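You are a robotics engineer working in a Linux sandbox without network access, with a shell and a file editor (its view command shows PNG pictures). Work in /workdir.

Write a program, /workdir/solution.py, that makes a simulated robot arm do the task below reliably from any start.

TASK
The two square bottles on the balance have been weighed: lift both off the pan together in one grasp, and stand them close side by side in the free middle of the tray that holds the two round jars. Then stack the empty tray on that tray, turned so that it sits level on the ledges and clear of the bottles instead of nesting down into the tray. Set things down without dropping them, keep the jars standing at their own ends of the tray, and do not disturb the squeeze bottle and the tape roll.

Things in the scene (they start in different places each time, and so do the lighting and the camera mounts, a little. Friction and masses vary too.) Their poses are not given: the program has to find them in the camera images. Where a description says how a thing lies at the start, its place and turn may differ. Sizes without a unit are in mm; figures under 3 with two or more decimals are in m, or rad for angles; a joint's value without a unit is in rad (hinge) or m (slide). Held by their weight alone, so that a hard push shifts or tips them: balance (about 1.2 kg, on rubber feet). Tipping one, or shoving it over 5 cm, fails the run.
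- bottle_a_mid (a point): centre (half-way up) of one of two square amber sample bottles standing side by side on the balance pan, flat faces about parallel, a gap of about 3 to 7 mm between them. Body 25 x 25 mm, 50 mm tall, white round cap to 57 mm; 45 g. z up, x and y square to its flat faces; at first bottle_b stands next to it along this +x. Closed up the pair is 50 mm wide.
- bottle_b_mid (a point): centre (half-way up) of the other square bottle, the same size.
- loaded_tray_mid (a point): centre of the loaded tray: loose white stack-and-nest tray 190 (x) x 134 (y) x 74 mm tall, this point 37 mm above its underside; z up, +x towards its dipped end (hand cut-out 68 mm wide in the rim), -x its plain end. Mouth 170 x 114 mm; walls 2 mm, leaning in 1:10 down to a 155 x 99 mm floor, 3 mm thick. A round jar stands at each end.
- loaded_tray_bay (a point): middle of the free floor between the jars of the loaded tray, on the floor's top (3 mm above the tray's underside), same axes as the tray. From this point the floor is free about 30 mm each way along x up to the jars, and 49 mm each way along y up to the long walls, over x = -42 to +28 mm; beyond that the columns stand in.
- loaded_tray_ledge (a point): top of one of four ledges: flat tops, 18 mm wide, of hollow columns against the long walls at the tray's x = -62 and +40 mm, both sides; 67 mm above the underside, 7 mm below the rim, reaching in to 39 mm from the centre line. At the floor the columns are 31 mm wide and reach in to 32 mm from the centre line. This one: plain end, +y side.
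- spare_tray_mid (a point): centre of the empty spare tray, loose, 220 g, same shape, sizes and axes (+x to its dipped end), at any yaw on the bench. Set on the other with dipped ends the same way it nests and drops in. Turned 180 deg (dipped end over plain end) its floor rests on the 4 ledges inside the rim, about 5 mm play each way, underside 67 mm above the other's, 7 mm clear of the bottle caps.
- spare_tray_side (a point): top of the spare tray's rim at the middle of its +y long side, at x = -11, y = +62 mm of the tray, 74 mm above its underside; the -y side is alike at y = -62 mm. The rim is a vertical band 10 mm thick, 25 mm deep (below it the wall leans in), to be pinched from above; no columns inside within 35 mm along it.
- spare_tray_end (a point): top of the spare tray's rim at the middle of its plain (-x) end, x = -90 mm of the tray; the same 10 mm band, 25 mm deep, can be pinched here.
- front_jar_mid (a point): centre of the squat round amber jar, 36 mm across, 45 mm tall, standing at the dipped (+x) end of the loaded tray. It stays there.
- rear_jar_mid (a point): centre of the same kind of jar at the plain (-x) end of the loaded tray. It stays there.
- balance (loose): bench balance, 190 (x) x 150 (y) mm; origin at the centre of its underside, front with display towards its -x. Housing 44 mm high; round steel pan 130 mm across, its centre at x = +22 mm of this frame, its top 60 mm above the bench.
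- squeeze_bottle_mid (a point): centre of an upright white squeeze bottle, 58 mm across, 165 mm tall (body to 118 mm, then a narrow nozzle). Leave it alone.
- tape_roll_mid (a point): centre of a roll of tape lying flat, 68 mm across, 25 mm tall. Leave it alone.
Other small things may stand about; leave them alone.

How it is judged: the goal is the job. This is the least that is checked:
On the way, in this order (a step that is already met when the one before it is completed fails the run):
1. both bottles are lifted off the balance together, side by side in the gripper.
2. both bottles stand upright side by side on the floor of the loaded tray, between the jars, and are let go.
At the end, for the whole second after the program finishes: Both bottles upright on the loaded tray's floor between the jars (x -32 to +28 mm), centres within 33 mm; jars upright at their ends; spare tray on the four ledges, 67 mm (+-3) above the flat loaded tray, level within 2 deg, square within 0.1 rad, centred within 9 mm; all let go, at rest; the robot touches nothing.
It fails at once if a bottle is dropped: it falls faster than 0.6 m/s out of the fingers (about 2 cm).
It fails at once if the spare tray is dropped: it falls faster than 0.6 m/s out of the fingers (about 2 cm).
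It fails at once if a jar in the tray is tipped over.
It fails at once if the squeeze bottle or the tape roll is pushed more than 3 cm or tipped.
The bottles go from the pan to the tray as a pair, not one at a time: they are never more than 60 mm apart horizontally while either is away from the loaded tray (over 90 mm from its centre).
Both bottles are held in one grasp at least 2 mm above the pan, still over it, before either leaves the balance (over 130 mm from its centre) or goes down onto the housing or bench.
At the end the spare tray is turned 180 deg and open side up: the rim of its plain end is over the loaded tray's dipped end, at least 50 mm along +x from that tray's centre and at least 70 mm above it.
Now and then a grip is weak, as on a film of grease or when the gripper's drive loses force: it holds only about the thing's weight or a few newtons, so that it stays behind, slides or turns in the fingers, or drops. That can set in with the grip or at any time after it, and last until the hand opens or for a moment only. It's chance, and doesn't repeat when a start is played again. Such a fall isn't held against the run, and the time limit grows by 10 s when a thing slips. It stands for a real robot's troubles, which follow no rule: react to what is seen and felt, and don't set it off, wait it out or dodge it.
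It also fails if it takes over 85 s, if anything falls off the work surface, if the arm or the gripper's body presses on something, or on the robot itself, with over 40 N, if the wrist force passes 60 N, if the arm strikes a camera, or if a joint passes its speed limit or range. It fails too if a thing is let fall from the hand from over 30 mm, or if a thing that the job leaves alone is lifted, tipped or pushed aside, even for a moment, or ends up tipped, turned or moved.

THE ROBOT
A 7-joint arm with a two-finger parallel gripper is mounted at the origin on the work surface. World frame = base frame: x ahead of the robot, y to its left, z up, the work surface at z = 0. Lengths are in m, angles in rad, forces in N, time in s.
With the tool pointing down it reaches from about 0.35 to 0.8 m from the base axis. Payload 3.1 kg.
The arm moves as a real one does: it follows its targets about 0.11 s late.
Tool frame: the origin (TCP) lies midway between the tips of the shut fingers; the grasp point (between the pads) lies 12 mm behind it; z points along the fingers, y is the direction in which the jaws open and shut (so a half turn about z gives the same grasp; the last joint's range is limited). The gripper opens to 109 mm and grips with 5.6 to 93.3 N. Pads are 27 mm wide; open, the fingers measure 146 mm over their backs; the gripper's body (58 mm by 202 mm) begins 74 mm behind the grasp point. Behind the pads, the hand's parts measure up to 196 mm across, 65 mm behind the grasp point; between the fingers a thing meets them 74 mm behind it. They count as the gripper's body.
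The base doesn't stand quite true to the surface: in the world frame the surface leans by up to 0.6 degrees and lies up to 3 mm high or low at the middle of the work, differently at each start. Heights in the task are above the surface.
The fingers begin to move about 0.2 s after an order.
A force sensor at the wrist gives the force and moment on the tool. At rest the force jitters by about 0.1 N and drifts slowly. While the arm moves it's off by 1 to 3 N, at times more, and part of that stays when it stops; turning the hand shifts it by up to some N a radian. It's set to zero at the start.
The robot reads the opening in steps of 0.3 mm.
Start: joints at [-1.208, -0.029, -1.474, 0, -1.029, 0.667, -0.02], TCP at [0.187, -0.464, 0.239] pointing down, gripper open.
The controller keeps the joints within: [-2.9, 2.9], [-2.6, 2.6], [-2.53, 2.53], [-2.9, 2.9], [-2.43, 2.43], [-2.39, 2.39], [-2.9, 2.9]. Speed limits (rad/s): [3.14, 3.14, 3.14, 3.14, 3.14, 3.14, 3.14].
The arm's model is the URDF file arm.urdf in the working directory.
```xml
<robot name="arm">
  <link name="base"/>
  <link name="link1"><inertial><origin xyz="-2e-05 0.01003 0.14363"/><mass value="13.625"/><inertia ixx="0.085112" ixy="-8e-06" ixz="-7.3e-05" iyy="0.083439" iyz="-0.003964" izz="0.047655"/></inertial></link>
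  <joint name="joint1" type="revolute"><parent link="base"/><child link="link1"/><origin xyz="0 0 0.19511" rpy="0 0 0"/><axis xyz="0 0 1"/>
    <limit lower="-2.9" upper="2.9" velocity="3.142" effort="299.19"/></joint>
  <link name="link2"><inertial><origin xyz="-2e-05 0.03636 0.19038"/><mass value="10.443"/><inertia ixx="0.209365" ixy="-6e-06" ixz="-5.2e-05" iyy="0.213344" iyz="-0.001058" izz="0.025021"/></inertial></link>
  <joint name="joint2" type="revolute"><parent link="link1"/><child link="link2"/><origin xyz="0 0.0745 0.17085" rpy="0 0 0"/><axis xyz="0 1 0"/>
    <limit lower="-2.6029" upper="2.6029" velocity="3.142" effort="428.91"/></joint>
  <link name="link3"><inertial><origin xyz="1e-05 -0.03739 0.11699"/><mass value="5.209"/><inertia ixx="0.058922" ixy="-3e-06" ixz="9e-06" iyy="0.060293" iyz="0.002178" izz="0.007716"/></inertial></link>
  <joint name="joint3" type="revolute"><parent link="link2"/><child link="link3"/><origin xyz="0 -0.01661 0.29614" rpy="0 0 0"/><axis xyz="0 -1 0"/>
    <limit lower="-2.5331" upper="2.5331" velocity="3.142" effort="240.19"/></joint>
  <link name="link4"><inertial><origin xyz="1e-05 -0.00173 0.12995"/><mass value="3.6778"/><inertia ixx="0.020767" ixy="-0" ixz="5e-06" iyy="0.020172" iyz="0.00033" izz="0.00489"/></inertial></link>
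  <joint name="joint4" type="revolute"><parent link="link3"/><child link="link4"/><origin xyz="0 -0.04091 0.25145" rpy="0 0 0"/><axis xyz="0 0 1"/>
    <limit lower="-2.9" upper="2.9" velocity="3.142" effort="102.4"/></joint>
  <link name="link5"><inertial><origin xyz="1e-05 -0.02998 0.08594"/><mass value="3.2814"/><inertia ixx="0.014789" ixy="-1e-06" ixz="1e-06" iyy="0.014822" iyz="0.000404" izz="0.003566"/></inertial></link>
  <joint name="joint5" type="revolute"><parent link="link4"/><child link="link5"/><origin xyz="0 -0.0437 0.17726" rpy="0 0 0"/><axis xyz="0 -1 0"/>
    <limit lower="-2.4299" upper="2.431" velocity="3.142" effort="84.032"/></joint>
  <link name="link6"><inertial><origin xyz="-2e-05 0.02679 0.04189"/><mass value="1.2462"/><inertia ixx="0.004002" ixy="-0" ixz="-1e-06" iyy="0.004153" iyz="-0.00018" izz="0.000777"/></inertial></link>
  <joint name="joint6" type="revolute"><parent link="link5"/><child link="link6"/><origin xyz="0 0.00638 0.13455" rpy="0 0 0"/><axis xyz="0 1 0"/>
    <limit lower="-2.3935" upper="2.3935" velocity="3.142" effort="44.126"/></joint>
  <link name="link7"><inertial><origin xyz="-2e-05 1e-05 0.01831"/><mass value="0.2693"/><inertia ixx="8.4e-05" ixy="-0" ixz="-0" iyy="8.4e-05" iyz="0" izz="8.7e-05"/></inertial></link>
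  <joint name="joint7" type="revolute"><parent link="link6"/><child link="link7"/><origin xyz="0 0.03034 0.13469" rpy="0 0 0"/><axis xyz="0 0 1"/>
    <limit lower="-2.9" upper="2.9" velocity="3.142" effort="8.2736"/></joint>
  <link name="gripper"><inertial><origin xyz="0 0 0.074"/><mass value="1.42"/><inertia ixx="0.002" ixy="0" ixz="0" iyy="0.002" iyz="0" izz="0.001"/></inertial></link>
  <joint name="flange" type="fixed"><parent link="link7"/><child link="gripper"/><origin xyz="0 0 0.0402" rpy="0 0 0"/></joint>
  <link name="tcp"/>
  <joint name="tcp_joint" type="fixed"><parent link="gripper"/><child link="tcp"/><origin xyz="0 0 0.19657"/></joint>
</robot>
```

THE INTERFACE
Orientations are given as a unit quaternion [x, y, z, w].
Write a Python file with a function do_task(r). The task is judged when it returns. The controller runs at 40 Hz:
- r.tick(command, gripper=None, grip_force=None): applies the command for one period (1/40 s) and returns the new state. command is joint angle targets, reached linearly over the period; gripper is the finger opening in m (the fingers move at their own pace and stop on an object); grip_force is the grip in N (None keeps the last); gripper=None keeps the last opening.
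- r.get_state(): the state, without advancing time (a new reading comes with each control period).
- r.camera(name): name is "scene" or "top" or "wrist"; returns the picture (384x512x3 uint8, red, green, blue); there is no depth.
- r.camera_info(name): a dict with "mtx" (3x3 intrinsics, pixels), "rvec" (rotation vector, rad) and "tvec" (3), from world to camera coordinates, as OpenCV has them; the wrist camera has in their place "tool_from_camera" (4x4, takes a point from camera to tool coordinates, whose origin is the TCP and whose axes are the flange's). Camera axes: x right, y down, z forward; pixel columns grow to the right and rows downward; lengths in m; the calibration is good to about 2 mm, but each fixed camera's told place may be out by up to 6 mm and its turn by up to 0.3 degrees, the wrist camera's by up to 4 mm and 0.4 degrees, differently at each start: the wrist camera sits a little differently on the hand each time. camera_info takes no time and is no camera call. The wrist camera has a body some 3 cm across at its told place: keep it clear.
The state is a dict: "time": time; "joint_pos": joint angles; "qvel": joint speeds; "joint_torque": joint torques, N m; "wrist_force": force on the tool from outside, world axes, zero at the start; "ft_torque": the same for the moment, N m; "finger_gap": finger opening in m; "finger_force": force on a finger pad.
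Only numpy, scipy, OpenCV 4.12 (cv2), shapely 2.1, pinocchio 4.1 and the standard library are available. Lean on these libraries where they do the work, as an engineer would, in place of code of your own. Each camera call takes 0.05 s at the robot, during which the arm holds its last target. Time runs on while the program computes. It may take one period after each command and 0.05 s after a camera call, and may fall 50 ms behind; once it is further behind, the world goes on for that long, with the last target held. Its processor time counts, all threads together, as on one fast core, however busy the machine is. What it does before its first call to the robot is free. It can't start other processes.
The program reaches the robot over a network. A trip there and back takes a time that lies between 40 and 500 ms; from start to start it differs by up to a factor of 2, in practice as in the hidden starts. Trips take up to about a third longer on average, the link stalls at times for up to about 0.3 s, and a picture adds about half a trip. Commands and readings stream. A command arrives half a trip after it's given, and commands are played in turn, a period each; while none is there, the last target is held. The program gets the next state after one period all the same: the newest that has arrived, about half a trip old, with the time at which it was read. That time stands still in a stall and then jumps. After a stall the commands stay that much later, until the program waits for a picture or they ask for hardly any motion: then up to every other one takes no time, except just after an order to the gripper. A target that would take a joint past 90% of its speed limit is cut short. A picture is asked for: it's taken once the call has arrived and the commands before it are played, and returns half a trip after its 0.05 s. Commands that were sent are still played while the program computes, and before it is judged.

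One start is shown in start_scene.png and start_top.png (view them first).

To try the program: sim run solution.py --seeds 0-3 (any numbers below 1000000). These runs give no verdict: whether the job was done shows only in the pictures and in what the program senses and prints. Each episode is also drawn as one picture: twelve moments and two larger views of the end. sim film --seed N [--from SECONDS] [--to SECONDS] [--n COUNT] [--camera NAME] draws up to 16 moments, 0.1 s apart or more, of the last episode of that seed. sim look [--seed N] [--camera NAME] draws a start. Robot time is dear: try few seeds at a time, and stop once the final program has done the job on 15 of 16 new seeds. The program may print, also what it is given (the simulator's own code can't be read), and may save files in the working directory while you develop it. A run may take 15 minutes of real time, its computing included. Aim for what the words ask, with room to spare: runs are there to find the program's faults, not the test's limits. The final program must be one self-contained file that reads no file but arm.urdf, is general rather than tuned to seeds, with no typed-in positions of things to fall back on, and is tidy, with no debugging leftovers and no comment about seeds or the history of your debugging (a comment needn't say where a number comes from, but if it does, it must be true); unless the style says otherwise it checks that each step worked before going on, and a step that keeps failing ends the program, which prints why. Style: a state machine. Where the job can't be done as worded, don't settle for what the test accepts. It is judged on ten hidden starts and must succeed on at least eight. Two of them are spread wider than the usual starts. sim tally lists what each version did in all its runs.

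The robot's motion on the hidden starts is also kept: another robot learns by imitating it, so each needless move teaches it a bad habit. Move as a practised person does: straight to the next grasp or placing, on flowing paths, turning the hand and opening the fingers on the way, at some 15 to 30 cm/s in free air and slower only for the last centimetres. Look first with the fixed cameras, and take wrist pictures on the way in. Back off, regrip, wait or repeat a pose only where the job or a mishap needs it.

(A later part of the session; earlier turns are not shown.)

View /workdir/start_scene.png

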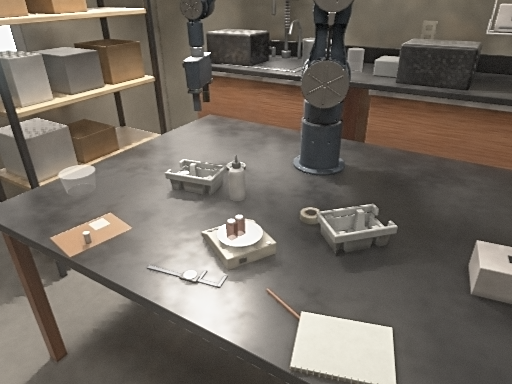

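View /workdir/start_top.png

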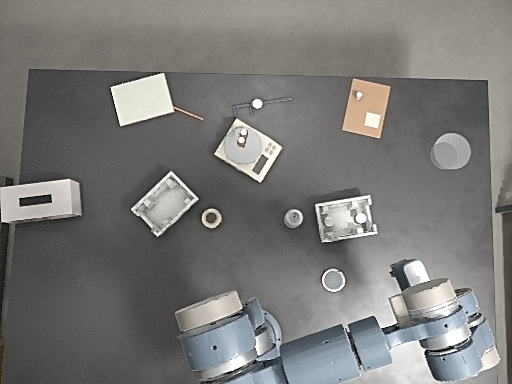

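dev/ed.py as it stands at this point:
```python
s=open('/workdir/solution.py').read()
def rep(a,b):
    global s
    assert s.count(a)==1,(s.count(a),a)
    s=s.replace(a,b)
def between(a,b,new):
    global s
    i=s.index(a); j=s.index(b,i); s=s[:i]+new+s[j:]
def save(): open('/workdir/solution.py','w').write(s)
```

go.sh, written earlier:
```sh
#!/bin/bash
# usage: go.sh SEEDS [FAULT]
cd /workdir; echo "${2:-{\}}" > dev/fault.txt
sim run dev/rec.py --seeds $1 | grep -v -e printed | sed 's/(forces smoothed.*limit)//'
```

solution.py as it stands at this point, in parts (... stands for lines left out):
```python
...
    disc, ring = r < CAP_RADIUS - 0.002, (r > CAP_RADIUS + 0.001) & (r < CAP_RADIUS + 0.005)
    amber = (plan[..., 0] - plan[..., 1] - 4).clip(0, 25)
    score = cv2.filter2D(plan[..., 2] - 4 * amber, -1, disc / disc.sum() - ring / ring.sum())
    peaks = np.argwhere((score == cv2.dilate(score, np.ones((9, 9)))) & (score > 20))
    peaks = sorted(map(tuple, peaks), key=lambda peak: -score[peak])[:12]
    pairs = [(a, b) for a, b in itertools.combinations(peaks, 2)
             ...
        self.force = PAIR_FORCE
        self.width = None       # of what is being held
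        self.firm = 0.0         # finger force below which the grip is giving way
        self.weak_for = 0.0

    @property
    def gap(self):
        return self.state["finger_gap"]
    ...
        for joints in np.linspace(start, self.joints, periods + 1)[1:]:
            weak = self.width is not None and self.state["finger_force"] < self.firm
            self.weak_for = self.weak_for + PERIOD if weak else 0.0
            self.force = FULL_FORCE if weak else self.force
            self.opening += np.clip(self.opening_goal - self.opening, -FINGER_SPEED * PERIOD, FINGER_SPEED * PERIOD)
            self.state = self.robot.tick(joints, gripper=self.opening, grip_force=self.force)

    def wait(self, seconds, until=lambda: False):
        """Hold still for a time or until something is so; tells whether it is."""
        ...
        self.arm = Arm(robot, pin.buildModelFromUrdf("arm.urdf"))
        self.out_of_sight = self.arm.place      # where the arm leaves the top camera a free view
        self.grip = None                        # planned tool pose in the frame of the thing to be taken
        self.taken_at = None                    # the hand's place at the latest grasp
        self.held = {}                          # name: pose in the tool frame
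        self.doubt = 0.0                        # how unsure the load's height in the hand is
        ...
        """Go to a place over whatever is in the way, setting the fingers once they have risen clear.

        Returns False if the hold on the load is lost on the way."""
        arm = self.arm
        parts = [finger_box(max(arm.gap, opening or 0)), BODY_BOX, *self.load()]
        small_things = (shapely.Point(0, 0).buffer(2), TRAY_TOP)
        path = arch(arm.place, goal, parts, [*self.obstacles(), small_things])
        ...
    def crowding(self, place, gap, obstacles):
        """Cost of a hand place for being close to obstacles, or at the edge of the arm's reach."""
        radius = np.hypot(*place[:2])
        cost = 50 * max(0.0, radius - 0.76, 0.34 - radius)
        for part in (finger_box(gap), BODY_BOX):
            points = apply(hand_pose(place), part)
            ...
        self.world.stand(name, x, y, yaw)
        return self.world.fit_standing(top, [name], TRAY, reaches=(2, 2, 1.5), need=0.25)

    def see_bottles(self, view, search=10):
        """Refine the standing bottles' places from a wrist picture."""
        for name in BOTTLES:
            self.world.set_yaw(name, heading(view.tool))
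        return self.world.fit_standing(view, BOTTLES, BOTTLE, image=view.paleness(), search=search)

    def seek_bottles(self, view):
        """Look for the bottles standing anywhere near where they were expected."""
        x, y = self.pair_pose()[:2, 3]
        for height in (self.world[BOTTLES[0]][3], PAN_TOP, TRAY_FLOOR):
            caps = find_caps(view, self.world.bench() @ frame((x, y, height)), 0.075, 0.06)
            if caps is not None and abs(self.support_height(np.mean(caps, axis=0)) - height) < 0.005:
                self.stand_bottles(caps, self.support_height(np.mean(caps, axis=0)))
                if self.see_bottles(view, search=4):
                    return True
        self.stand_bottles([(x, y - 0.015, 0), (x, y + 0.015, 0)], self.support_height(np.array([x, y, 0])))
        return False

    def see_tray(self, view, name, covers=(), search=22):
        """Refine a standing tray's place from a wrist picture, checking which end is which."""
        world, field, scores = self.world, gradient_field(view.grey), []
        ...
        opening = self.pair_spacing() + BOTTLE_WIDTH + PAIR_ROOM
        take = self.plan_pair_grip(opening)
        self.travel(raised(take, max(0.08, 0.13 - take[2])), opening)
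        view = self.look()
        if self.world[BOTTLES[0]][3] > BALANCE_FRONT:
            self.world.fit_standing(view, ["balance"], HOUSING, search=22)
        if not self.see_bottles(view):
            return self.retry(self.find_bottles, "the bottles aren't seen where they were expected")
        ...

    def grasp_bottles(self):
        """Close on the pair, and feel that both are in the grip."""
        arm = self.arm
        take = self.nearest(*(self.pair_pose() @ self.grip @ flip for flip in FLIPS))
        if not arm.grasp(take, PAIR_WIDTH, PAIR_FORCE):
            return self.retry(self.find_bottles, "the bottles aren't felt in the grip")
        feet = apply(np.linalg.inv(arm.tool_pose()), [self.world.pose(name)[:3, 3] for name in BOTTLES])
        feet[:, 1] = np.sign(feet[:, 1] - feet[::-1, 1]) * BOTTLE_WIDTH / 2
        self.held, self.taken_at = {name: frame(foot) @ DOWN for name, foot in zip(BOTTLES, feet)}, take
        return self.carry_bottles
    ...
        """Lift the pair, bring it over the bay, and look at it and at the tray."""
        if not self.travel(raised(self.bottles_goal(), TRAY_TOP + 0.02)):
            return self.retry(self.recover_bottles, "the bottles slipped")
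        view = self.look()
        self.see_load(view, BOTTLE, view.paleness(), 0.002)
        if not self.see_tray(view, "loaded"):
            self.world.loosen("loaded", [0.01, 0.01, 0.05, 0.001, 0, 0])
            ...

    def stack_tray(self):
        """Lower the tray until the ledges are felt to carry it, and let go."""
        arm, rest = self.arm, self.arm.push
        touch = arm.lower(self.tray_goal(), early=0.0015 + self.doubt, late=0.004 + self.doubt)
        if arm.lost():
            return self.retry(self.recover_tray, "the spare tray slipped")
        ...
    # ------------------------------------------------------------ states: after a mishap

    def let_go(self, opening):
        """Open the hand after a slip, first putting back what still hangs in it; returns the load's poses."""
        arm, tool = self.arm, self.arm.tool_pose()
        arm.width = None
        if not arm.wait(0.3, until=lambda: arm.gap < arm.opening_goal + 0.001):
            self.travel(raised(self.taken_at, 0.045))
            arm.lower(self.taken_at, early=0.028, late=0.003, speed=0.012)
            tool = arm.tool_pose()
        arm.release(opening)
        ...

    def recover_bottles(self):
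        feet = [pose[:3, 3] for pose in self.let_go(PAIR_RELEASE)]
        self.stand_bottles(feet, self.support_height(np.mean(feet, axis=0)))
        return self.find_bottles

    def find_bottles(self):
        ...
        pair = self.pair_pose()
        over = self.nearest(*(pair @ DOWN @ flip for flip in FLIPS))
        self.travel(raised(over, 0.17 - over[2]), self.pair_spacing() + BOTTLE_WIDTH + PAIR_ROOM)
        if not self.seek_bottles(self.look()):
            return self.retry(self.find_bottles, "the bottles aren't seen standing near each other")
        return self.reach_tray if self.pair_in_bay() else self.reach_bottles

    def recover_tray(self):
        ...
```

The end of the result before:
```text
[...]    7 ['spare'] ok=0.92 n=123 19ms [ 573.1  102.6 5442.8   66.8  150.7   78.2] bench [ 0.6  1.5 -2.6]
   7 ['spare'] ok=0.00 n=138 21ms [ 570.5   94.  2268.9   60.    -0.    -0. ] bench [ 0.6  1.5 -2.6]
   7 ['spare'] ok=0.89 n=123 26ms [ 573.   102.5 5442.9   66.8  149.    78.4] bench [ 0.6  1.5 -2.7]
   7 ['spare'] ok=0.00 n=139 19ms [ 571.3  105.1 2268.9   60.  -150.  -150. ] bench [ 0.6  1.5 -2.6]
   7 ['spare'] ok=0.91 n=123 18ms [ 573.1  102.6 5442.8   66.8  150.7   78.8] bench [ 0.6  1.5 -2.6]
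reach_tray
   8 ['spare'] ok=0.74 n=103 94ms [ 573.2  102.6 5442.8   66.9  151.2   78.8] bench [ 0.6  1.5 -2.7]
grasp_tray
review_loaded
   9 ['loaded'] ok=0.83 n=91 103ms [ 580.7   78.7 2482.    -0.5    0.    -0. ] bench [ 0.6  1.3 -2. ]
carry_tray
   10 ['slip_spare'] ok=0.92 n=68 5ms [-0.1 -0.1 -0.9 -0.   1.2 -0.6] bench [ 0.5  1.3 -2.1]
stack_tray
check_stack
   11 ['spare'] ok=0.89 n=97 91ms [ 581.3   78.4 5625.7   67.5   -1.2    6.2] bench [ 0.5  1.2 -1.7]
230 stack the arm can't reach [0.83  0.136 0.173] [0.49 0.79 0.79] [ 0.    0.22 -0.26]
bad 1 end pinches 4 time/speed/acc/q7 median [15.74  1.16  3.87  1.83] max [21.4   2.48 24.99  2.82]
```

```bash
cd /workdir; python - <<'E'
import sys; sys.path.insert(0,'dev')
from ed import *
rep("cost = 50 * max(0.0, radius - 0.76, 0.34 - radius)","cost = 50 * max(0.0, radius - 0.76, 0.34 - radius) + 1000 * max(0.0, radius - 0.8)")
save()
E
python dev/t_wide.py 250 0.79; dev/go.sh 26 "{'state':'place_bottles','at':20,'len':8,'gap':0.053}"; dev/go.sh 27 "{'state':'carry_bottles','at':45,'len':8,'gap':0.053}"; dev/go.sh 28 "{'state':'carry_bottles','at':6,'len':8,'gap':0.052}"
```

```text
230 stack the arm can't reach [0.83  0.136 0.173] [0.49 0.79 0.79] [ 0.    0.22 -0.26]
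bad 1 end pinches 4 time/speed/acc/q7 median [15.74  1.16  3.9   1.83] max [21.4   2.48 24.99  2.82]
seed 26: ran (35.82 s, 0.33 s of it while the program computed)
  peaks : {'wrist_N': 25.11, 'joint_speed': 0.21}
    rec 452595 {'state': 'place_bottles', 'at': 20, 'len': 8, 'gap': 0.053}
      held 0.002 [([0.8, -0.0, 0.6], 0.017), ([-0.1, -0.0, 0.9], 0.015)]
      touch 25.2
    10.3 s: the bottles slipped
      touch 9.0
      bay [[-423.7, 405.7, 60.0], [-447.2, 397.3, 60.0]]
      held 0.002 [([2.1, -0.0, 0.3], 0.017), ([-0.5, -0.0, 1.0], 0.016)]
      touch -0.5
      bay [[-1.9, -12.0, 3.0], [0.4, 12.5, 3.0]]
      held 0.002 [([0.6, -0.1, 0.2], 0.008)]
      touch 1.0
      stack [-1.5, -0.7, 0.8] [0.26, 0.06]
    Done grip [-3.0, -62.0] minff [20, 20, 60]
    survey@0.0 reach_bottles@0.4 grasp_bottles@4.7 carry_bottles@6.2 place_bottles@9.4 recover_bottles@10.3 find_bottles@16.4 reach_bottles@17.6 grasp_bottles@18.4 carry_bottles@19.7 place_bottles@23.0 reach_tray@25.2 grasp_tray@27.7 carry_tray@28.9 stack_tray@31.6 check_stack@33.4
seed 26 drawn, picture: /workdir/pics/film_32_26.png
1 run
seed 27: ran (12.22 s, 0.72 s of it while the program computed)
  peaks : {'wrist_N': 3.16, 'joint_speed': 0.45}
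    rec 580001 {'state': 'carry_bottles', 'at': 45, 'len': 8, 'gap': 0.053}
    7.0 s: the bottles slipped
    8.3 s: the bottles aren't seen standing near each other
    9.8 s: the bottles aren't seen standing near each other
    10.2 s: the bottles aren't seen standing near each other
    Stopped the bottles aren't seen standing near each other, after 4 tries
seed 27 drawn, picture: /workdir/pics/film_33_27.png
1 run
seed 28: ran (12.48 s, 0.43 s of it while the program computed)
  peaks : {'wrist_N': 3.8, 'joint_speed': 0.48}
    rec 390345 {'state': 'carry_bottles', 'at': 6, 'len': 8, 'gap': 0.052}
    7.0 s: the bottles slipped
    8.1 s: the bottles aren't seen standing near each other
    10.2 s: the bottles aren't seen standing near each other
    10.7 s: the bottles aren't seen standing near each other
    Stopped the bottles aren't seen standing near each other, after 4 tries
seed 28 drawn, picture: /workdir/pics/film_34_28.png
1 run
```

```bash
cd /workdir; python dev/replay.py 390345 | tail -14; cp /tmp/m.png /tmp/a.png; python dev/replay.py 580001 >/dev/null; cp /tmp/m.png /tmp/b.png; python -c "
import cv2,numpy as np
cv2.imwrite('/tmp/m.png',np.vstack([cv2.imread('/tmp/a.png')[:960],cv2.imread('/tmp/b.png')[480:960]]))"; sim film --seed 26 --from 9.6 --to 11.4 --n 12 --camera wrist
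```

View /tmp/m.png

```text
   3 ('bottle_a', 'bottle_b') ok=0.00 n=56 25ms [  548.8   206.7 -1343.2    60.      0.      0. ] [  547.8   257.7 -1343.2    60.      0.      0. ] bench [ 3.9  5.1 -1.2]
8.1 s: the bottles aren't seen standing near each other
find_bottles
   4 [] ok=0.89 n=26 11ms [ 1.   2.6 -0.8  0.2  1.1 -2.9] bench [ 4.   5.1 -1.3]
   4 ('bottle_a', 'bottle_b') ok=0.00 n=56 27ms [  564.7   269.4 -3140.5    60.      0.      0. ] [  589.7   269.4 -3140.5    60.      0.      0. ] bench [ 4.   5.1 -1.3]
10.2 s: the bottles aren't seen standing near each other
find_bottles
   5 [] ok=0.90 n=26 11ms [ 1.   2.6 -0.8  0.2  1.2 -3.2] bench [ 4.   5.1 -1.3]
   5 ('bottle_a', 'bottle_b') ok=0.00 n=39 28ms [ 589.7  269.2 3141.5   60.     0.     0. ] [ 543.7  259.2 3141.5   60.     0.     0. ] bench [ 4.   5.1 -1.3]
10.7 s: the bottles aren't seen standing near each other
find_bottles
   6 [] ok=0.66 n=26 11ms [ 0.9  2.6 -0.9  0.2  1.3 -3.1] bench [ 4.   5.2 -1.3]
   6 ('bottle_a', 'bottle_b') ok=0.00 n=39 24ms [ 589.6  268.9 3141.4   60.     0.     0. ] [ 543.6  258.9 3141.4   60.     0.     0. ] bench [ 4.   5.2 -1.3]
end the bottles aren't seen standing near each other, after 4 tries
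picture: /workdir/pics/part_1_26.png
```

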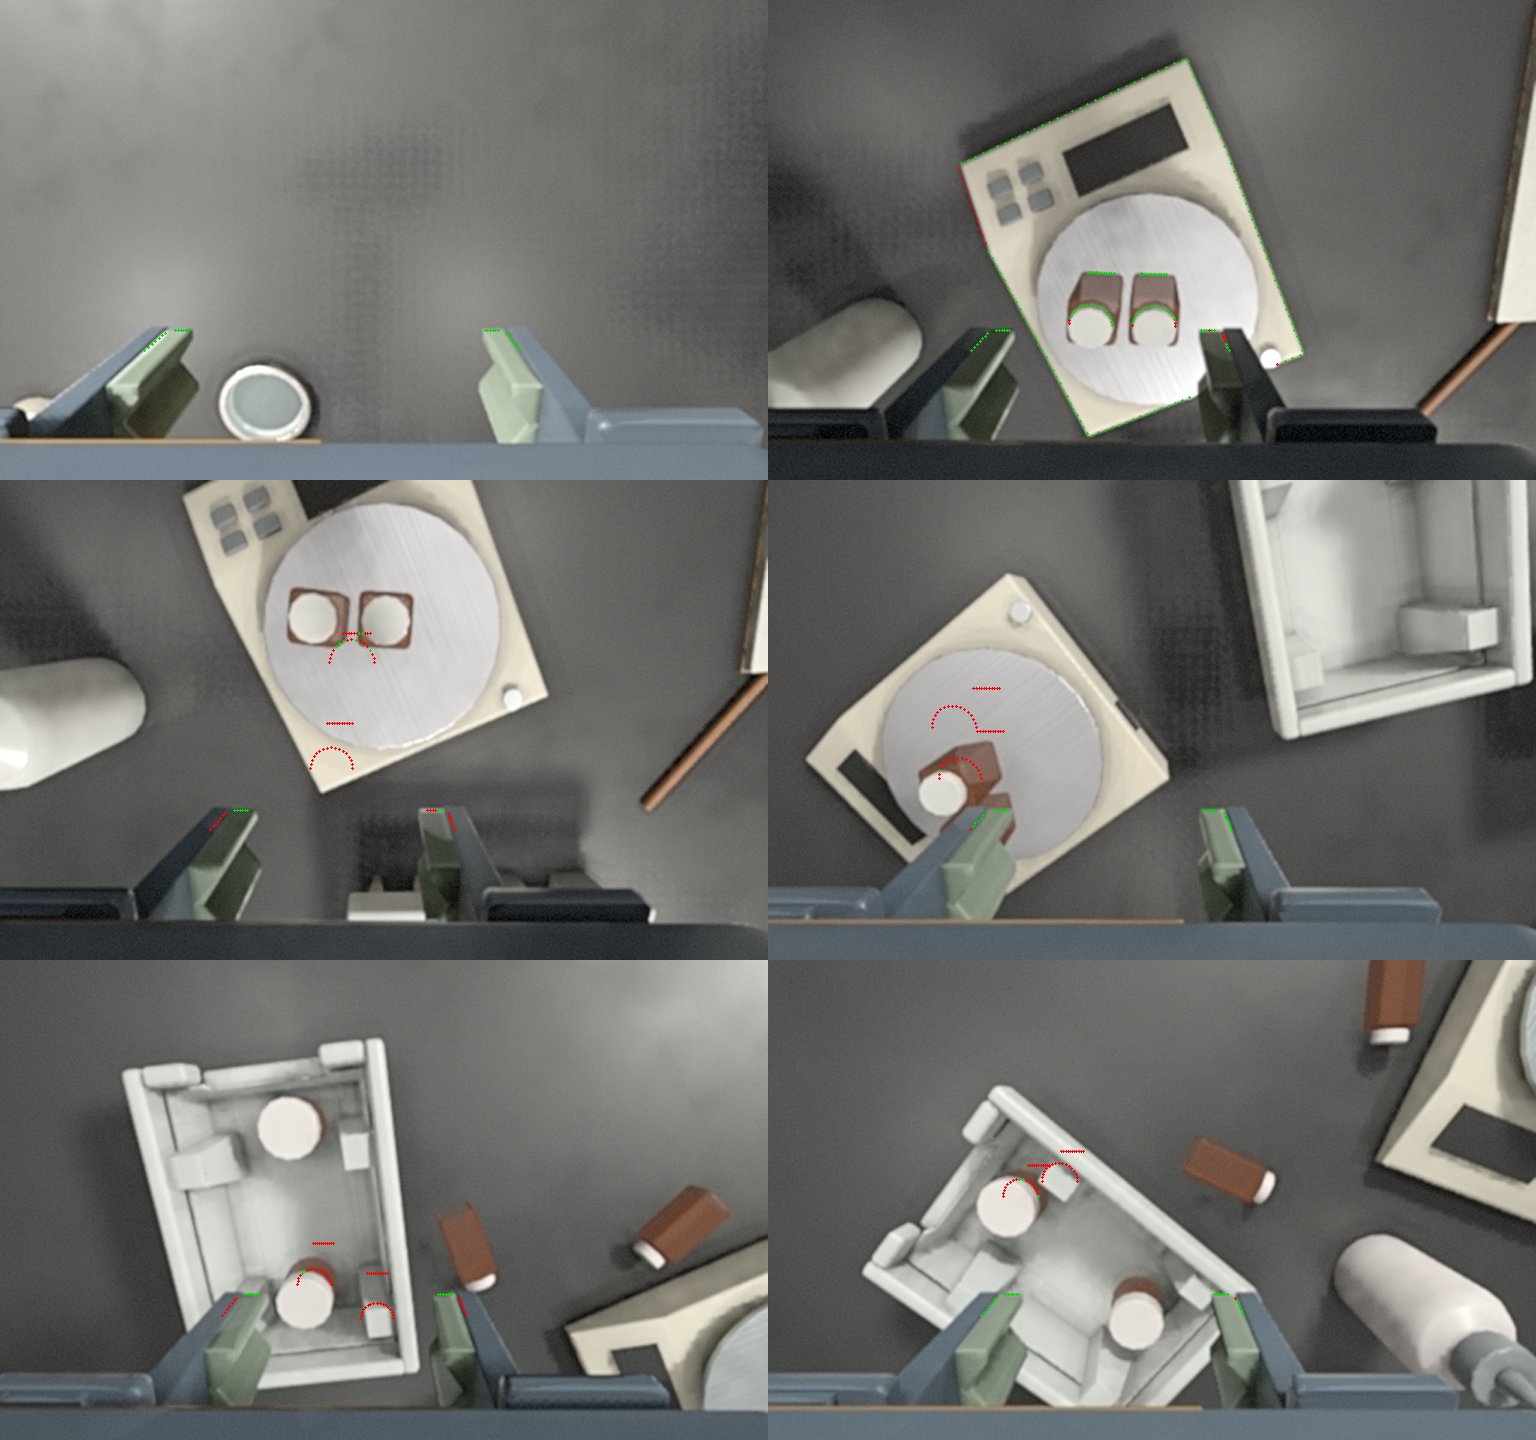

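```bash
cd /workdir; python - <<'E'
import sys; sys.path.insert(0,'dev')
from ed import *
rep("(score > 20))","(score > 30))")
between("    def seek_bottles","    def see_tray",'''    def seek_bottles(self, view):
        """Look for the bottles standing anywhere on the pan, or near where they were expected."""
        expected = self.pair_pose()
        on_pan = self.world[BOTTLES[0]][3] > BALANCE_FRONT
        floor = self.world.bench() @ frame((*expected[:2, 3], TRAY_FLOOR))
        for base in (self.pan_pose(), floor) if on_pan else (floor,):
            caps = find_caps(view, base, PAN_RADIUS, 0.06)
            if caps is not None:
                self.stand_bottles(caps, self.support_height(np.mean(caps, axis=0)))
                return True
        return False

''')
rep('''        if not self.seek_bottles(self.look()):
''','''        view = self.look()
        if not self.seek_bottles(view):
''')
rep("return self.reach_tray if self.pair_in_bay() else","return self.reach_tray if self.see_bottles(view) and self.pair_in_bay() else")
rep("    def see_bottles(self, view, search=10):","    def see_bottles(self, view):")
rep("image=view.paleness(), search=search)","image=view.paleness(), search=10)")
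rep('''        self.weak_for = 0.0
''','''        self.weak_for = 0.0
        self.last_held = None   # joint angles at the latest reading with the load in hand
''')
rep('''            self.force = FULL_FORCE if weak else self.force
''','''            self.force = FULL_FORCE if weak else self.force
            if self.width is not None and not self.lost():
                self.last_held = self.state["joint_pos"]
''')
rep('''        arm, tool = self.arm, self.arm.tool_pose()
''','''        arm, tool = self.arm, self.arm.tool_pose(self.arm.last_held)
''')
rep("first putting back what still hangs in it; returns the load's poses.","first setting down what still hangs in it; returns where it went.")
rep('''            self.travel(raised(self.taken_at, 0.045))
            arm.lower(self.taken_at, early''','''            self.travel(raised(self.refuge, 0.045))
            arm.lower(self.refuge, early''')
rep("        self.taken_at = None                    # the hand's place at the latest grasp","        self.refuge = None                      # the hand's place for setting a slipping load down")
s=__import__('ed').s
import ed
ed.s=ed.s.replace("self.taken_at","self.refuge")
rep('''        arm = self.arm
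        touch = arm.lower(self.bottles_goal(), early''','''        arm, self.refuge = self.arm, self.bottles_goal()
        touch = arm.lower(self.refuge, early''')
rep('''        arm, rest = self.arm, self.arm.push
        touch = arm.lower(self.tray_goal(), early''','''        arm, rest, self.refuge = self.arm, self.arm.push, self.tray_goal()
        touch = arm.lower(self.refuge, early''')
rep('''        self.stand_bottles(feet, self.support_height(np.mean(feet, axis=0)))
''','''        self.stand_bottles(feet, self.support_height(np.mean(feet, axis=0)))
''')
save()
E
dev/go.sh 28 "{'state':'carry_bottles','at':6,'len':8,'gap':0.052}"; dev/go.sh 26 "{'state':'place_bottles','at':20,'len':8,'gap':0.053}"; sed -n '/^class Arm/,$p' solution.py
```

```text
seed 28: ran (26.0 s, 0.29 s of it while the program computed)
  peaks : {'wrist_N': 10.38, 'joint_speed': 0.58}
    rec 686995 {'state': 'carry_bottles', 'at': 6, 'len': 8, 'gap': 0.052}
    6.9 s: the bottles slipped
      bay [[-464.4, 28.1, 60.0], [-459.2, 68.1, 60.0]]
      held 0.002 [([0.3, 0.0, -0.1], 0.0), ([-0.0, -0.0, 0.5], 0.011)]
      touch 0.9
      bay [[1.8, -11.3, 2.9], [-2.7, 13.5, 2.9]]
      held 0.002 [([0.1, -0.0, 0.0], 0.002)]
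      touch 0.7
      stack [1.1, -0.7, 0.5] [0.31, 0.16]
    Done grip [-3.0, 62.0] minff [0, 20, 60]
    survey@0.0 reach_bottles@0.4 grasp_bottles@4.5 carry_bottles@5.9 recover_bottles@6.9 find_bottles@7.3 reach_bottles@8.4 grasp_bottles@9.1 carry_bottles@10.7 place_bottles@13.4 reach_tray@15.6 grasp_tray@17.9 carry_tray@19.2 stack_tray@21.8 check_stack@23.6
seed 28 drawn, picture: /workdir/pics/film_35_28.png
1 run
seed 26: ran (25.47 s, 0.39 s of it while the program computed)
  peaks : {'wrist_N': 19.37, 'joint_speed': 0.21}
    rec 111786 {'state': 'place_bottles', 'at': 20, 'len': 8, 'gap': 0.053}
      held 0.002 [([0.8, -0.0, 0.6], 0.016), ([-0.2, -0.0, 0.9], 0.014)]
      touch 25.0
    10.5 s: the bottles slipped
      touch 8.0
      bay [[6.8, 13.5, 3.0], [-3.3, -10.9, 3.0]]
      held 0.002 [([0.4, -0.1, 0.2], 0.009)]
      touch 1.0
      stack [-1.5, -0.8, 0.7] [0.25, 0.05]
    Done grip [-3.0, -62.0] minff [20, 60]
    survey@0.0 reach_bottles@0.4 grasp_bottles@4.8 carry_bottles@6.3 place_bottles@9.5 recover_bottles@10.5 find_bottles@14.0 reach_tray@15.3 grasp_tray@17.3 carry_tray@18.6 stack_tray@21.3 check_stack@23.0
seed 26 drawn, picture: /workdir/pics/film_36_26.png
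1 run
class Arm:
    """The robot: follows paths of places, works the fingers and takes pictures."""

    def __init__(self, robot, model):
        self.robot, self.model, self.data, self.tcp = robot, model, model.createData(), model.getFrameId("tcp")
        self.state = robot.get_state()
        self.joints = np.array(self.state["joint_pos"])
        self.place = hand_place(self.tool_pose(), np.pi + self.joints[0] - self.joints[6])
        self.posture = np.array([0, 0, -self.joints[4] / self.joints[2], 0, 1, 0, 0])    # both elbows bend alike
        self.opening = self.opening_goal = self.gap
        self.force = PAIR_FORCE
        self.width = None       # of what is being held
        self.firm = 0.0         # finger force below which the grip is giving way
        self.weak_for = 0.0
        self.last_held = None   # joint angles at the latest reading with the load in hand

    @property
    def gap(self):
        return self.state["finger_gap"]

    @property
    def push(self):
        """Upward force on the hand."""
        return self.state["wrist_force"][2]

    def tool_pose(self, joints=None):
        pin.framesForwardKinematics(self.model, self.data, self.state["joint_pos"] if joints is None else joints)
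        return self.data.oMf[self.tcp].homogeneous.copy()

    def solve(self, place):
        goal, joints = hand_pose(place), self.joints.copy()
        for _ in range(12):
            pose = self.tool_pose(joints)
            error = np.r_[goal[:3, 3] - pose[:3, 3], pin.log3(goal[:3, :3] @ pose[:3, :3].T), -self.posture @ joints]
            if np.abs(error).max() < 1e-6:
                break
            jacobian = pin.computeFrameJacobian(self.model, self.data, joints, self.tcp, pin.LOCAL_WORLD_ALIGNED)
            joints += np.linalg.solve(np.vstack([jacobian, self.posture]), error)
        if np.abs(error).max() > 1e-4 or np.any(np.abs(joints) > self.model.upperPositionLimit - 0.01):
            raise Failure(f"the arm can't reach {np.round(place[:3], 3)}")
        return joints

    def step(self, place=None):
        """Go on to a place in one period, or in more if a joint would be too fast."""
        start = self.joints
        if place is not None:
            self.joints, self.place = self.solve(place), place
        periods = 1 + int(np.abs(self.joints - start).max() / (JOINT_SPEED * PERIOD))
        for joints in np.linspace(start, self.joints, periods + 1)[1:]:
            weak = self.width is not None and self.state["finger_force"] < self.firm
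            self.weak_for = self.weak_for + PERIOD if weak else 0.0
            self.force = FULL_FORCE if weak else self.force
            if self.width is not None and not self.lost():
                self.last_held = self.state["joint_pos"]
            self.opening += np.clip(self.opening_goal - self.opening, -FINGER_SPEED * PERIOD, FINGER_SPEED * PERIOD)
            self.state = self.robot.tick(joints, gripper=self.opening, grip_force=self.force)

    def wait(self, seconds, until=lambda: False):
        """Hold still for a time or until something is so; tells whether it is."""
        for _ in range(round(seconds / PERIOD)):
            if until():
                return True
            self.step()
        return until()

    def follow(self, path):
        """Follow a path. Brake and return False if the load is lost, or the grip stays weak early on."""
        for index, place in enumerate(path):
            self.step(place)
            if self.lost() or (self.weak_for > 0.25 and index < len(path) / 3):
                for at in index + np.cumsum(np.linspace(1, 0, 12)[1:-1]):
                    self.step(np.array([np.interp(at, np.arange(len(path)), column) for column in path.T]))
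                return False
        return True

    def feel_along(self, path, alarm, linger=0.0):
        """Follow a path until an alarm; then go back to where the hand was, and return that place."""
        for place in (*path, *[None] * round(linger / PERIOD)):
            self.step(place)
            if alarm():
                stop = hand_place(self.tool_pose(), self.place[3])
                for back in np.linspace(self.place, np.r_[self.place[:2], stop[2], self.place[3:]], 5)[1:]:
                    self.step(back)
                return stop
        return None

    def picture(self, name):
        image = self.robot.camera(name)
        self.state = self.robot.get_state()
        return View(name, image, self.robot.camera_info(name))

    def wrist_picture(self):
        """A wrist picture, and how far the tool swayed while it was taken."""
        self.wait(0.15, until=lambda: np.abs(self.state["qvel"]).max() < 0.02)
        before = self.state
        image = self.robot.camera("wrist")
        self.state = self.robot.get_state()
        self.wait(0.5, until=lambda: self.state["time"] > before["time"] + PICTURE_AGE)
        times, angles, speeds = ([before[key], self.state[key]] for key in ("time", "joint_pos", "qvel"))
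        joints = CubicHermiteSpline(times, angles, speeds)(times[1] - PICTURE_AGE)
        sway = np.linalg.norm((self.tool_pose() - self.tool_pose(before["joint_pos"]))[:3, 3])
        return View("wrist", image, self.robot.camera_info("wrist"), self.tool_pose(joints), self.gap), sway

    def lower(self, goal, early, late, speed=CREEP_SPEED):
        """Go down to `early` above a goal, then creep to `late` below it until something is touched.

        Returns how far above the goal the hand stopped, or None if nothing stopped it."""
        rest = self.push

        def stop():
            creeping = self.tool_pose()[2, 3] < goal[2] + early + 0.001
            return self.push - rest > TOUCH_FORCE * (1 if creeping else 2) or self.lost()

        place = self.feel_along(straight(self.place, raised(goal, early), UP, early + late, speed), stop, 0.3)
        return None if place is None else place[2] - goal[2]

    def grasp(self, goal, width, force):
        """Go in to a goal and close on a thing; tells whether it is felt there, at about that width."""
        rest, opening = self.push, self.opening_goal
        path, closing = straight(self.place, goal, finger_axis(goal)), round(0.2 / PERIOD)
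        if self.feel_along(path[:-closing], lambda: self.push - rest > 3 * TOUCH_FORCE) is not None:
            return False
        self.opening_goal, self.force = width - GRIP_BITE, force
        self.follow(path[-closing:])
        if self.wait(1.5, until=lambda: abs(self.gap - width) < 0.002 and self.state["finger_force"] > 0.7 * force):
            self.width, self.firm = width, 0.5 * force
            return True
        self.release(opening)
        return False

    def lost(self):
        """Whether the fingers have closed past the load, or been prised apart."""
        return self.width is not None and abs(self.gap - self.width) > 0.0025

    def release(self, opening):
        self.opening, self.opening_goal, self.width = min(self.gap, opening), opening, None
        if not self.wait(2.0, until=lambda: self.gap > opening - 0.004):
            raise Failure("the fingers don't open")


# ---------------------------------------------------------------- the job

class Job:
    """State machine. Each state is a method that does one step, checks it and returns the next state."""

    def __init__(self, robot):
        yaws = np.radians(np.arange(0, 360, 5))
        self.tray_finder = Finder(RIM_BAND, yaws[:36])
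        self.balance_finder = Finder(np.vstack([HOUSING, DISPLAY, DISPLAY]), yaws)
        self.squeeze_finder = Finder(SQUEEZE, [0.0])
        self.world = World()
        self.arm = Arm(robot, pin.buildModelFromUrdf("arm.urdf"))
        self.out_of_sight = self.arm.place      # where the arm leaves the top camera a free view
        self.grip = None                        # planned tool pose in the frame of the thing to be taken
        self.refuge = None                      # the hand's place for setting a slipping load down
        self.held = {}                          # name: pose in the tool frame
        self.doubt = 0.0                        # how unsure the load's height in the hand is
        self.loaded_disturbed = False
        self.setbacks = Counter()

    def run(self):
        state = self.survey
        while state is not None:
            state = state()

    def retry(self, state, reason):
        """Go on to a state that mends a setback, unless that keeps happening."""
        self.setbacks[state.__name__] += 1
        if self.setbacks[state.__name__] >= TRIES:
            raise Failure(f"{reason}, after {TRIES} tries")
        print(f"{self.arm.state['time']:.1f} s: {reason}")
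        return state

    # ------------------------------------------------------------ places

    def pair_pose(self):
        """Frame of the standing pair: between their feet, with y along the pair."""
        a, b = (self.world[name] for name in BOTTLES)
        x, y, _, z = (a + b)[:4] / 2
        return self.world.bench() @ flat(x, y, np.arctan2(b[1] - a[1], b[0] - a[0]) + np.pi / 2, z)

    def pair_spacing(self):
        a, b = (self.world[name][:2] for name in BOTTLES)
        return np.linalg.norm(a - b)

    def pair_in_bay(self):
        """Whether the standing bottles are close side by side between the jars."""
        feet = apply(np.linalg.inv(self.bay_pose()), [self.world.pose(name)[:3, 3] for name in BOTTLES])
        return np.all(np.abs(feet) < [0.018, 0.04, 0.003]) and self.pair_spacing() < 0.03

    def pan_pose(self):
        return self.world.pose("balance") @ frame((PAN_X, 0, PAN_TOP))

    def bay_pose(self):
        return self.world.pose("loaded") @ frame((BAY_X, 0, TRAY_FLOOR))

    def stack_pose(self):
        return self.world.pose("loaded") @ flat(0, 0, np.pi, LEDGE_TOP)

    def support_height(self, point):
        """Height above the bench of what a bottle at a point would stand on."""
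        if np.linalg.norm((point - self.pan_pose()[:3, 3])[:2]) < PAN_RADIUS:
            return PAN_TOP
        for name, box, height in (("balance", BALANCE_BOX, BALANCE_TOP), ("loaded", TRAY_BOX, TRAY_FLOOR),
                                  ("spare", TRAY_BOX, TRAY_FLOOR)):
            if shapely.contains_xy(shadow(apply(self.world.pose(name), box)), *point[:2]):
                return height
        return 0.0

    def nearest(self, *poses):
        """The hand's place, for one of some tool poses, that takes the least turning."""
        return min((place for pose in poses for place in hand_places(pose)), key=self.turning)

    def bottles_goal(self):
        """The hand's place at which the held bottles stand in the bay."""
        a, b = self.held.values()
        pitch = np.arcsin((a[0, 2] + b[0, 2]) / -2)
        pair = frame((a[:3, 3] + b[:3, 3]) / 2, (0, pitch if abs(pitch) > 0.05 else 0, 0)) @ DOWN
        pair[2, 3] = max(a[2, 3], b[2, 3])
        return self.nearest(*(self.bay_pose() @ flip @ np.linalg.inv(pair) for flip in FLIPS))

    def tray_goal(self):
        """The hand's place at which the held tray rests on the ledges."""
        pose = self.stack_pose() @ np.linalg.inv(self.held["spare"])
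        return hand_place(pose, np.pi + np.arctan2(pose[1, 3], pose[0, 3]))

    # ------------------------------------------------------------ planning

    def obstacles(self, without=()):
        """Outline and top of each thing standing on the bench."""
        boxes = {"balance": BALANCE_BOX, "loaded": TRAY_BOX, "spare": TRAY_BOX, **dict.fromkeys(BOTTLES, BOTTLE_BOX)}
        points = [apply(self.world.pose(name), box) for name, box in boxes.items()
                  if name not in (*self.held, *without)]
        squeeze = shapely.Point(self.world["squeeze"][:2])
        return [(squeeze.buffer(SQUEEZE_RADIUS), SQUEEZE_SHOULDER), (squeeze.buffer(SQUEEZE_NECK), SQUEEZE_TOP),
                *((shadow(p), p[:, 2].max()) for p in points)]

    def load(self):
        """Corners of what is held, in the tool frame."""
        return [apply(pose, TRAY_BOX if name == "spare" else BOTTLE_BOX) for name, pose in self.held.items()]

    def travel(self, goal, opening=None):
        """Go to a place over whatever is in the way, setting the fingers once they have risen clear.

        Returns False if the hold on the load is lost on the way."""
        arm = self.arm
        parts = [finger_box(max(arm.gap, opening or 0)), BODY_BOX, *self.load()]
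        small_things = (shapely.Point(0, 0).buffer(2), TRAY_TOP)
        path = arch(arm.place, goal, parts, [*self.obstacles(), small_things])
        if opening is not None:
            rising = np.argmax(path[:, 2] > min(arm.place[2] + 0.06, path[:, 2].max() - 0.001))
            arm.follow(path[:rising])
            arm.opening_goal, path = opening, path[rising:]
        return arm.follow(path)

    def turning(self, *places):
        """Cost of going through some places, in radians of the last joint."""
        return np.abs(np.diff([wrist_angle(place) for place in (self.arm.place, *places)])).sum()

    def crowding(self, place, gap, obstacles):
        """Cost of a hand place for being close to obstacles, or at the edge of the arm's reach."""
        radius = np.hypot(*place[:2])
        cost = 50 * max(0.0, radius - 0.76, 0.34 - radius) + 1000 * max(0.0, radius - 0.8)
        for part in (finger_box(gap), BODY_BOX):
            points = apply(hand_pose(place), part)
< truncated lines 296-346 >
...d(name, x, y, yaw)
        return self.world.fit_standing(top, [name], TRAY, reaches=(2, 2, 1.5), need=0.25)

    def see_bottles(self, view):
        """Refine the standing bottles' places from a wrist picture."""
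        for name in BOTTLES:
            self.world.set_yaw(name, heading(view.tool))
        return self.world.fit_standing(view, BOTTLES, BOTTLE, image=view.paleness(), search=10)

    def seek_bottles(self, view):
        """Look for the bottles standing anywhere on the pan, or near where they were expected."""
        expected = self.pair_pose()
        on_pan = self.world[BOTTLES[0]][3] > BALANCE_FRONT
        floor = self.world.bench() @ frame((*expected[:2, 3], TRAY_FLOOR))
        for base in (self.pan_pose(), floor) if on_pan else (floor,):
            caps = find_caps(view, base, PAN_RADIUS, 0.06)
            if caps is not None:
                self.stand_bottles(caps, self.support_height(np.mean(caps, axis=0)))
                return True
        return False

    def see_tray(self, view, name, covers=(), search=22):
        """Refine a standing tray's place from a wrist picture, checking which end is which."""
        world, field, scores = self.world, gradient_field(view.grey), []
        covers = [*covers, *(apply(view.tool, box) for box in self.load())]
        for flip in FLIPS:
            model = moved(TRAY, world.pose(name) @ flip)
            model = model[view.visible(model, [*view.hand, *covers])]
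            scores.append(best_shift(field, *view.project_edges(model), search)[1] if len(model) else 0.0)
        trial = copy.deepcopy(world)
        if scores[1] > scores[0] + 0.05:
            trial.turn_round(name)
        if not trial.fit_standing(view, [name], TRAY, covers, search=search):
            return False
        self.world = trial
        return True

    def see_load(self, view, model, image, shift):
        """Update how the load sits in the hand, and how unsure that is."""
        world = self.world
        held, self.doubt = world.fit_held(view, self.held, model, image, shift, need=0.5), 0.002
        if held is None:
            slipped = world.find_slipped(view, self.held, model, image)
            held = world.fit_held(view, slipped, model, image, shift, need=0.65)
            self.doubt = 0.01 if held is None else 0.005
        self.held = held or self.held

    # ------------------------------------------------------------ states: the bottles

    def survey(self):
        """Find everything roughly with the fixed cameras."""
        world, top, scene = self.world, self.arm.picture("top"), self.arm.picture("scene")
        self.look()
        for _, *balance in self.balance_finder.search(top, 3, 0.1):
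            world.stand("balance", *balance)
            if world.fit_standing(top, ["balance"], HOUSING, reaches=(2, 2, 1.5), need=0.25):
                caps = find_caps(top, self.pan_pose(), PAN_RADIUS, 0.04)
                if caps is not None:
                    break
        else:
            return self.retry(self.survey, "no balance with two bottles on it is seen")
        self.stand_bottles(caps, PAN_TOP)

        trays = [match[1:] for match in self.tray_finder.search(top, 4, 0.1)
                 if np.hypot(match[1] - balance[0], match[2] - balance[1]) > 0.1][:2]
        trays.sort(key=lambda tray: -jar_evidence(top, flat(*tray)))
        if not all(self.stand_tray(top, name, *tray) for name, tray in zip(("loaded", "spare"), trays)):
            return self.retry(self.survey, "the two trays aren't seen")

        taken = [shadow(apply(world.pose(name), TRAY_BOX)) for name in ("balance", "loaded", "spare")]
        _, x, y, _ = max(self.squeeze_finder.search(top, 4, 0.04),
                         key=lambda match: match[0] + squeeze_evidence(top, scene, *match[1:3])
                         - shapely.contains_xy(taken, *match[1:3]).any())
        world.stand("squeeze", x, y, 0.0)
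        world.fit_standing(top, ["squeeze"], SQUEEZE_BODY, reaches=(2, 1.5))
        return self.reach_bottles

    def reach_bottles(self):
        """Come in over the bottles and look."""
        opening = self.pair_spacing() + BOTTLE_WIDTH + PAIR_ROOM
        take = self.plan_pair_grip(opening)
        self.travel(raised(take, max(0.08, 0.13 - take[2])), opening)
        view = self.look()
        if self.world[BOTTLES[0]][3] > BALANCE_FRONT:
            self.world.fit_standing(view, ["balance"], HOUSING, search=22)
        if not self.see_bottles(view):
            return self.retry(self.find_bottles, "the bottles aren't seen where they were expected")
        return self.grasp_bottles

    def grasp_bottles(self):
        """Close on the pair, and feel that both are in the grip."""
        arm = self.arm
        take = self.nearest(*(self.pair_pose() @ self.grip @ flip for flip in FLIPS))
        if not arm.grasp(take, PAIR_WIDTH, PAIR_FORCE):
            return self.retry(self.find_bottles, "the bottles aren't felt in the grip")
        feet = apply(np.linalg.inv(arm.tool_pose()), [self.world.pose(name)[:3, 3] for name in BOTTLES])
        feet[:, 1] = np.sign(feet[:, 1] - feet[::-1, 1]) * BOTTLE_WIDTH / 2
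        self.held, self.refuge = {name: frame(foot) @ DOWN for name, foot in zip(BOTTLES, feet)}, take
        return self.carry_bottles

    def carry_bottles(self):
        """Lift the pair, bring it over the bay, and look at it and at the tray."""
        if not self.travel(raised(self.bottles_goal(), TRAY_TOP + 0.02)):
            return self.retry(self.recover_bottles, "the bottles slipped")
        view = self.look()
        self.see_load(view, BOTTLE, view.paleness(), 0.002)
        if not self.see_tray(view, "loaded"):
            self.world.loosen("loaded", [0.01, 0.01, 0.05, 0.001, 0, 0])
            return self.retry(self.carry_bottles, "the loaded tray isn't seen")
        return self.place_bottles

    def place_bottles(self):
        """Lower the pair until it touches the floor, let go, and see that it stands."""
        arm, self.refuge = self.arm, self.bottles_goal()
        touch = arm.lower(self.refuge, early=self.doubt, late=0.006 + self.doubt)
        if arm.lost():
            return self.retry(self.recover_bottles, "the bottles slipped")
        if touch is not None and touch > 0.01 + self.doubt:
            return self.retry(self.carry_bottles, "the bottles touched down too high")
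        arm.release(PAIR_RELEASE)
        self.stand_bottles([(arm.tool_pose() @ pose)[:3, 3] for pose in self.held.values()], TRAY_FLOOR)
        self.held = {}
        view = self.look()
        self.world.loosen("loaded", [0.001, 0.001, 0.005, 0, 0, 0])
        self.see_tray(view, "loaded", [apply(self.world.pose(name), BOTTLE_BOX) for name in BOTTLES], search=8)
        if not (self.see_bottles(view) and self.pair_in_bay()):
            return self.retry(self.find_bottles, "the bottles aren't seen standing in the bay")
        return self.reach_tray

    # ------------------------------------------------------------ states: the spare tray

    def reach_tray(self):
        """Come in over the spare tray's rim and look."""
        take, expected = self.plan_tray_grip(), heading(self.world.pose("spare"))
        self.travel(raised(take, 0.07, finger_axis(take)), RIM_OPEN)
        if not self.see_tray(self.look(), "spare"):
            return self.retry(self.find_tray, "the spare tray isn't seen where it was expected")
        if abs(wrap(heading(self.world.pose("spare")) - expected)) > 1:
            return self.retry(self.reach_tray, "the spare tray lies the other way round")
        return self.grasp_tray

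    def grasp_tray(self):
        """Pinch the rim, and feel that it is in the grip."""
        arm, spare = self.arm, self.world.pose("spare")
        take = hand_place(spare @ self.grip, arm.place[3])
        if not arm.grasp(take, RIM_WIDTH, RIM_FORCE):
            self.world.loosen("spare", [0.005, 0.005, 0.05, 0.001, 0, 0])
            return self.retry(self.reach_tray, "the rim isn't felt in the grip")
        squared = np.linalg.inv(self.grip)      # the pads centre the rim and square it
        squared[[0, 2], 3] = (np.linalg.inv(arm.tool_pose()) @ spare)[[0, 2], 3]
        self.held, self.refuge = {"spare": squared}, take
        return self.review_loaded if self.loaded_disturbed else self.carry_tray

    def carry_tray(self):
        """Lift the spare tray, bring it over the other, and look at how it sits in the hand."""
        if not self.travel(raised(self.tray_goal(), 0.028)):
            return self.retry(self.recover_tray, "the spare tray slipped")
        view = self.look()
        self.see_load(view, TRAY, view.grey, 0.0007)
        return self.stack_tray

    def stack_tray(self):
        """Lower the tray until the ledges are felt to carry it, and let go."""
        arm, rest, self.refuge = self.arm, self.arm.push, self.tray_goal()
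        touch = arm.lower(self.refuge, early=0.0015 + self.doubt, late=0.004 + self.doubt)
        if arm.lost():
            return self.retry(self.recover_tray, "the spare tray slipped")
        if touch is None and arm.push - rest < 1.0:
            return self.retry(self.review_loaded, "nothing is felt under the spare tray")
        if touch is not None and touch > 0.003 + self.doubt and not self.setbacks["review_loaded"]:
            return self.retry(self.review_loaded, "the spare tray touched down too high")
        arm.release(RIM_OPEN)
        x, y, yaw = self.world["loaded"][:3]
        self.world.stand("spare", x, y, yaw + np.pi, LEDGE_TOP, rise=0.005, tilt=0.01)
        self.held = {}
        return self.check_stack

    def check_stack(self):
        """Draw the hand back and see that the spare tray sits on the ledges."""
        inward = self.stack_pose()[:2, 3] - self.arm.place[:2]      # from there no lower rim shows
        self.travel(self.arm.place + np.r_[0.03 * inward / np.linalg.norm(inward), 0.065, 0, 0, 0])
        self.loaded_disturbed = True
        if not self.see_tray(self.look(), "spare", search=10):
            return self.retry(self.view_fallen_tray, "the spare tray isn't seen level on the other")
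        if not self.stacked():
            self.world.loosen("spare", [0.001, 0.001, 0.01, 0.002, 0.04, 0.04])
            return self.retry(self.reach_tray, "the spare tray doesn't sit on the ledges")
        return None

    def stacked(self):
        error = np.linalg.inv(self.stack_pose()) @ self.world.pose("spare")
        return np.all(np.abs([*error[:3, 3], heading(error), lean(error)]) < [0.0055, 0.0055, 0.0033, 0.07, 0.035])

    # ------------------------------------------------------------ states: after a mishap

    def let_go(self, opening):
        """Open the hand after a slip, first setting down what still hangs in it; returns where it went."""
        arm, tool = self.arm, self.arm.tool_pose(self.arm.last_held)
        arm.width = None
        if not arm.wait(0.3, until=lambda: arm.gap < arm.opening_goal + 0.001):
            self.travel(raised(self.refuge, 0.045))
            arm.lower(self.refuge, early=0.028, late=0.003, speed=0.012)
            tool = arm.tool_pose()
        arm.release(opening)
        poses, self.held = [tool @ pose for pose in self.held.values()], {}
        return poses

    def recover_bottles(self):
        feet = [pose[:3, 3] for pose in self.let_go(PAIR_RELEASE)]
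        self.stand_bottles(feet, self.support_height(np.mean(feet, axis=0)))
        return self.find_bottles

    def find_bottles(self):
        """Look down on where the bottles were last known to be."""
        pair = self.pair_pose()
        over = self.nearest(*(pair @ DOWN @ flip for flip in FLIPS))
        self.travel(raised(over, 0.17 - over[2]), self.pair_spacing() + BOTTLE_WIDTH + PAIR_ROOM)
        view = self.look()
        if not self.seek_bottles(view):
            return self.retry(self.find_bottles, "the bottles aren't seen standing near each other")
        return self.reach_tray if self.see_bottles(view) and self.pair_in_bay() else self.reach_bottles

    def recover_tray(self):
        pose, = self.let_go(RIM_OPEN)
        x, y, yaw = *pose[:2, 3], heading(pose)
        self.loaded_disturbed |= np.hypot(*self.world["loaded"][:2] - (x, y)) < 0.2
        stayed = np.hypot(*self.world["spare"][:2] - (x, y)) < 0.03
        if stayed:
            self.world.loosen("spare", [0.01, 0.01, 0.1, 0.001, 0, 0])
            return self.reach_tray
        self.world.stand("spare", x, y, yaw, TRAY_TOP)
        return self.find_tray

    def find_tray(self):
        """Get out of the top camera's way and look for the spare tray with it."""
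        world = self.world
        self.travel(self.out_of_sight)
        top = self.arm.picture("top")
        top.pose = world.camera(top)
        uncovered = jar_evidence(top, world.pose("loaded")) > 0.55
        matches = [(score - 0.3 * np.hypot(*world["spare"][:2] - (x, y)), x, y, yaw)
                   for score, x, y, yaw in self.tray_finder.search(top, 8, 0.03)
                   if not (uncovered and np.hypot(*world["loaded"][:2] - (x, y)) < 0.08)
                   and np.hypot(*world["spare"][:2] - (x, y)) < 0.2]
        if not matches:
            return self.retry(self.find_tray, "the spare tray isn't seen lying open side up")
        world.stand("spare", *max(matches)[1:], TRAY_TOP)
        return self.view_fallen_tray

    def view_fallen_tray(self):
        """Look down on the whole spare tray to see how it lies."""
        spare = self.world.pose("spare")
        self.travel(self.nearest(*(spare @ frame((0, 0, 0.15)) @ DOWN @ flip @ frame((0.04, 0, 0)) for flip in FLIPS)))
        world = self.world.with_fallen_tray(self.look(), "spare")
        apart = np.inf if world is None else np.hypot(*(world["loaded"] - world["spare"])[:2])
        if world is None or (apart < 0.08 and world["spare"][3] < 0.02):        # that would be the loaded tray
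            return self.retry(self.find_tray, "the spare tray isn't seen lying open side up")
        self.world = world
        self.loaded_disturbed |= apart < 0.2
        return None if self.stacked() else self.reach_tray

    def review_loaded(self):
        """Hold the spare tray to one side and look again at the loaded tray, which may have moved."""
        aside = np.sign(self.held["spare"][1, 3]) * 0.13
        goal = self.tray_goal()
        if not self.travel(raised(hand_place(hand_pose(goal) @ frame((0, aside, 0)), goal[3]), 0.06)):
            return self.retry(self.recover_tray, "the spare tray slipped")
        self.world.loosen("loaded", [0.01, 0.01, 0.08, 0.001, 0, 0])
        if not self.see_tray(self.look(), "loaded", search=30):
            return self.retry(self.review_loaded, "the loaded tray isn't seen")
        self.loaded_disturbed = False
        return self.carry_tray


def do_task(r):
    cv2.setNumThreads(1)
    try:
        Job(r).run()
        print("Done.")
    except Failure as failure:
        print(f"Stopped: {failure}.")
```

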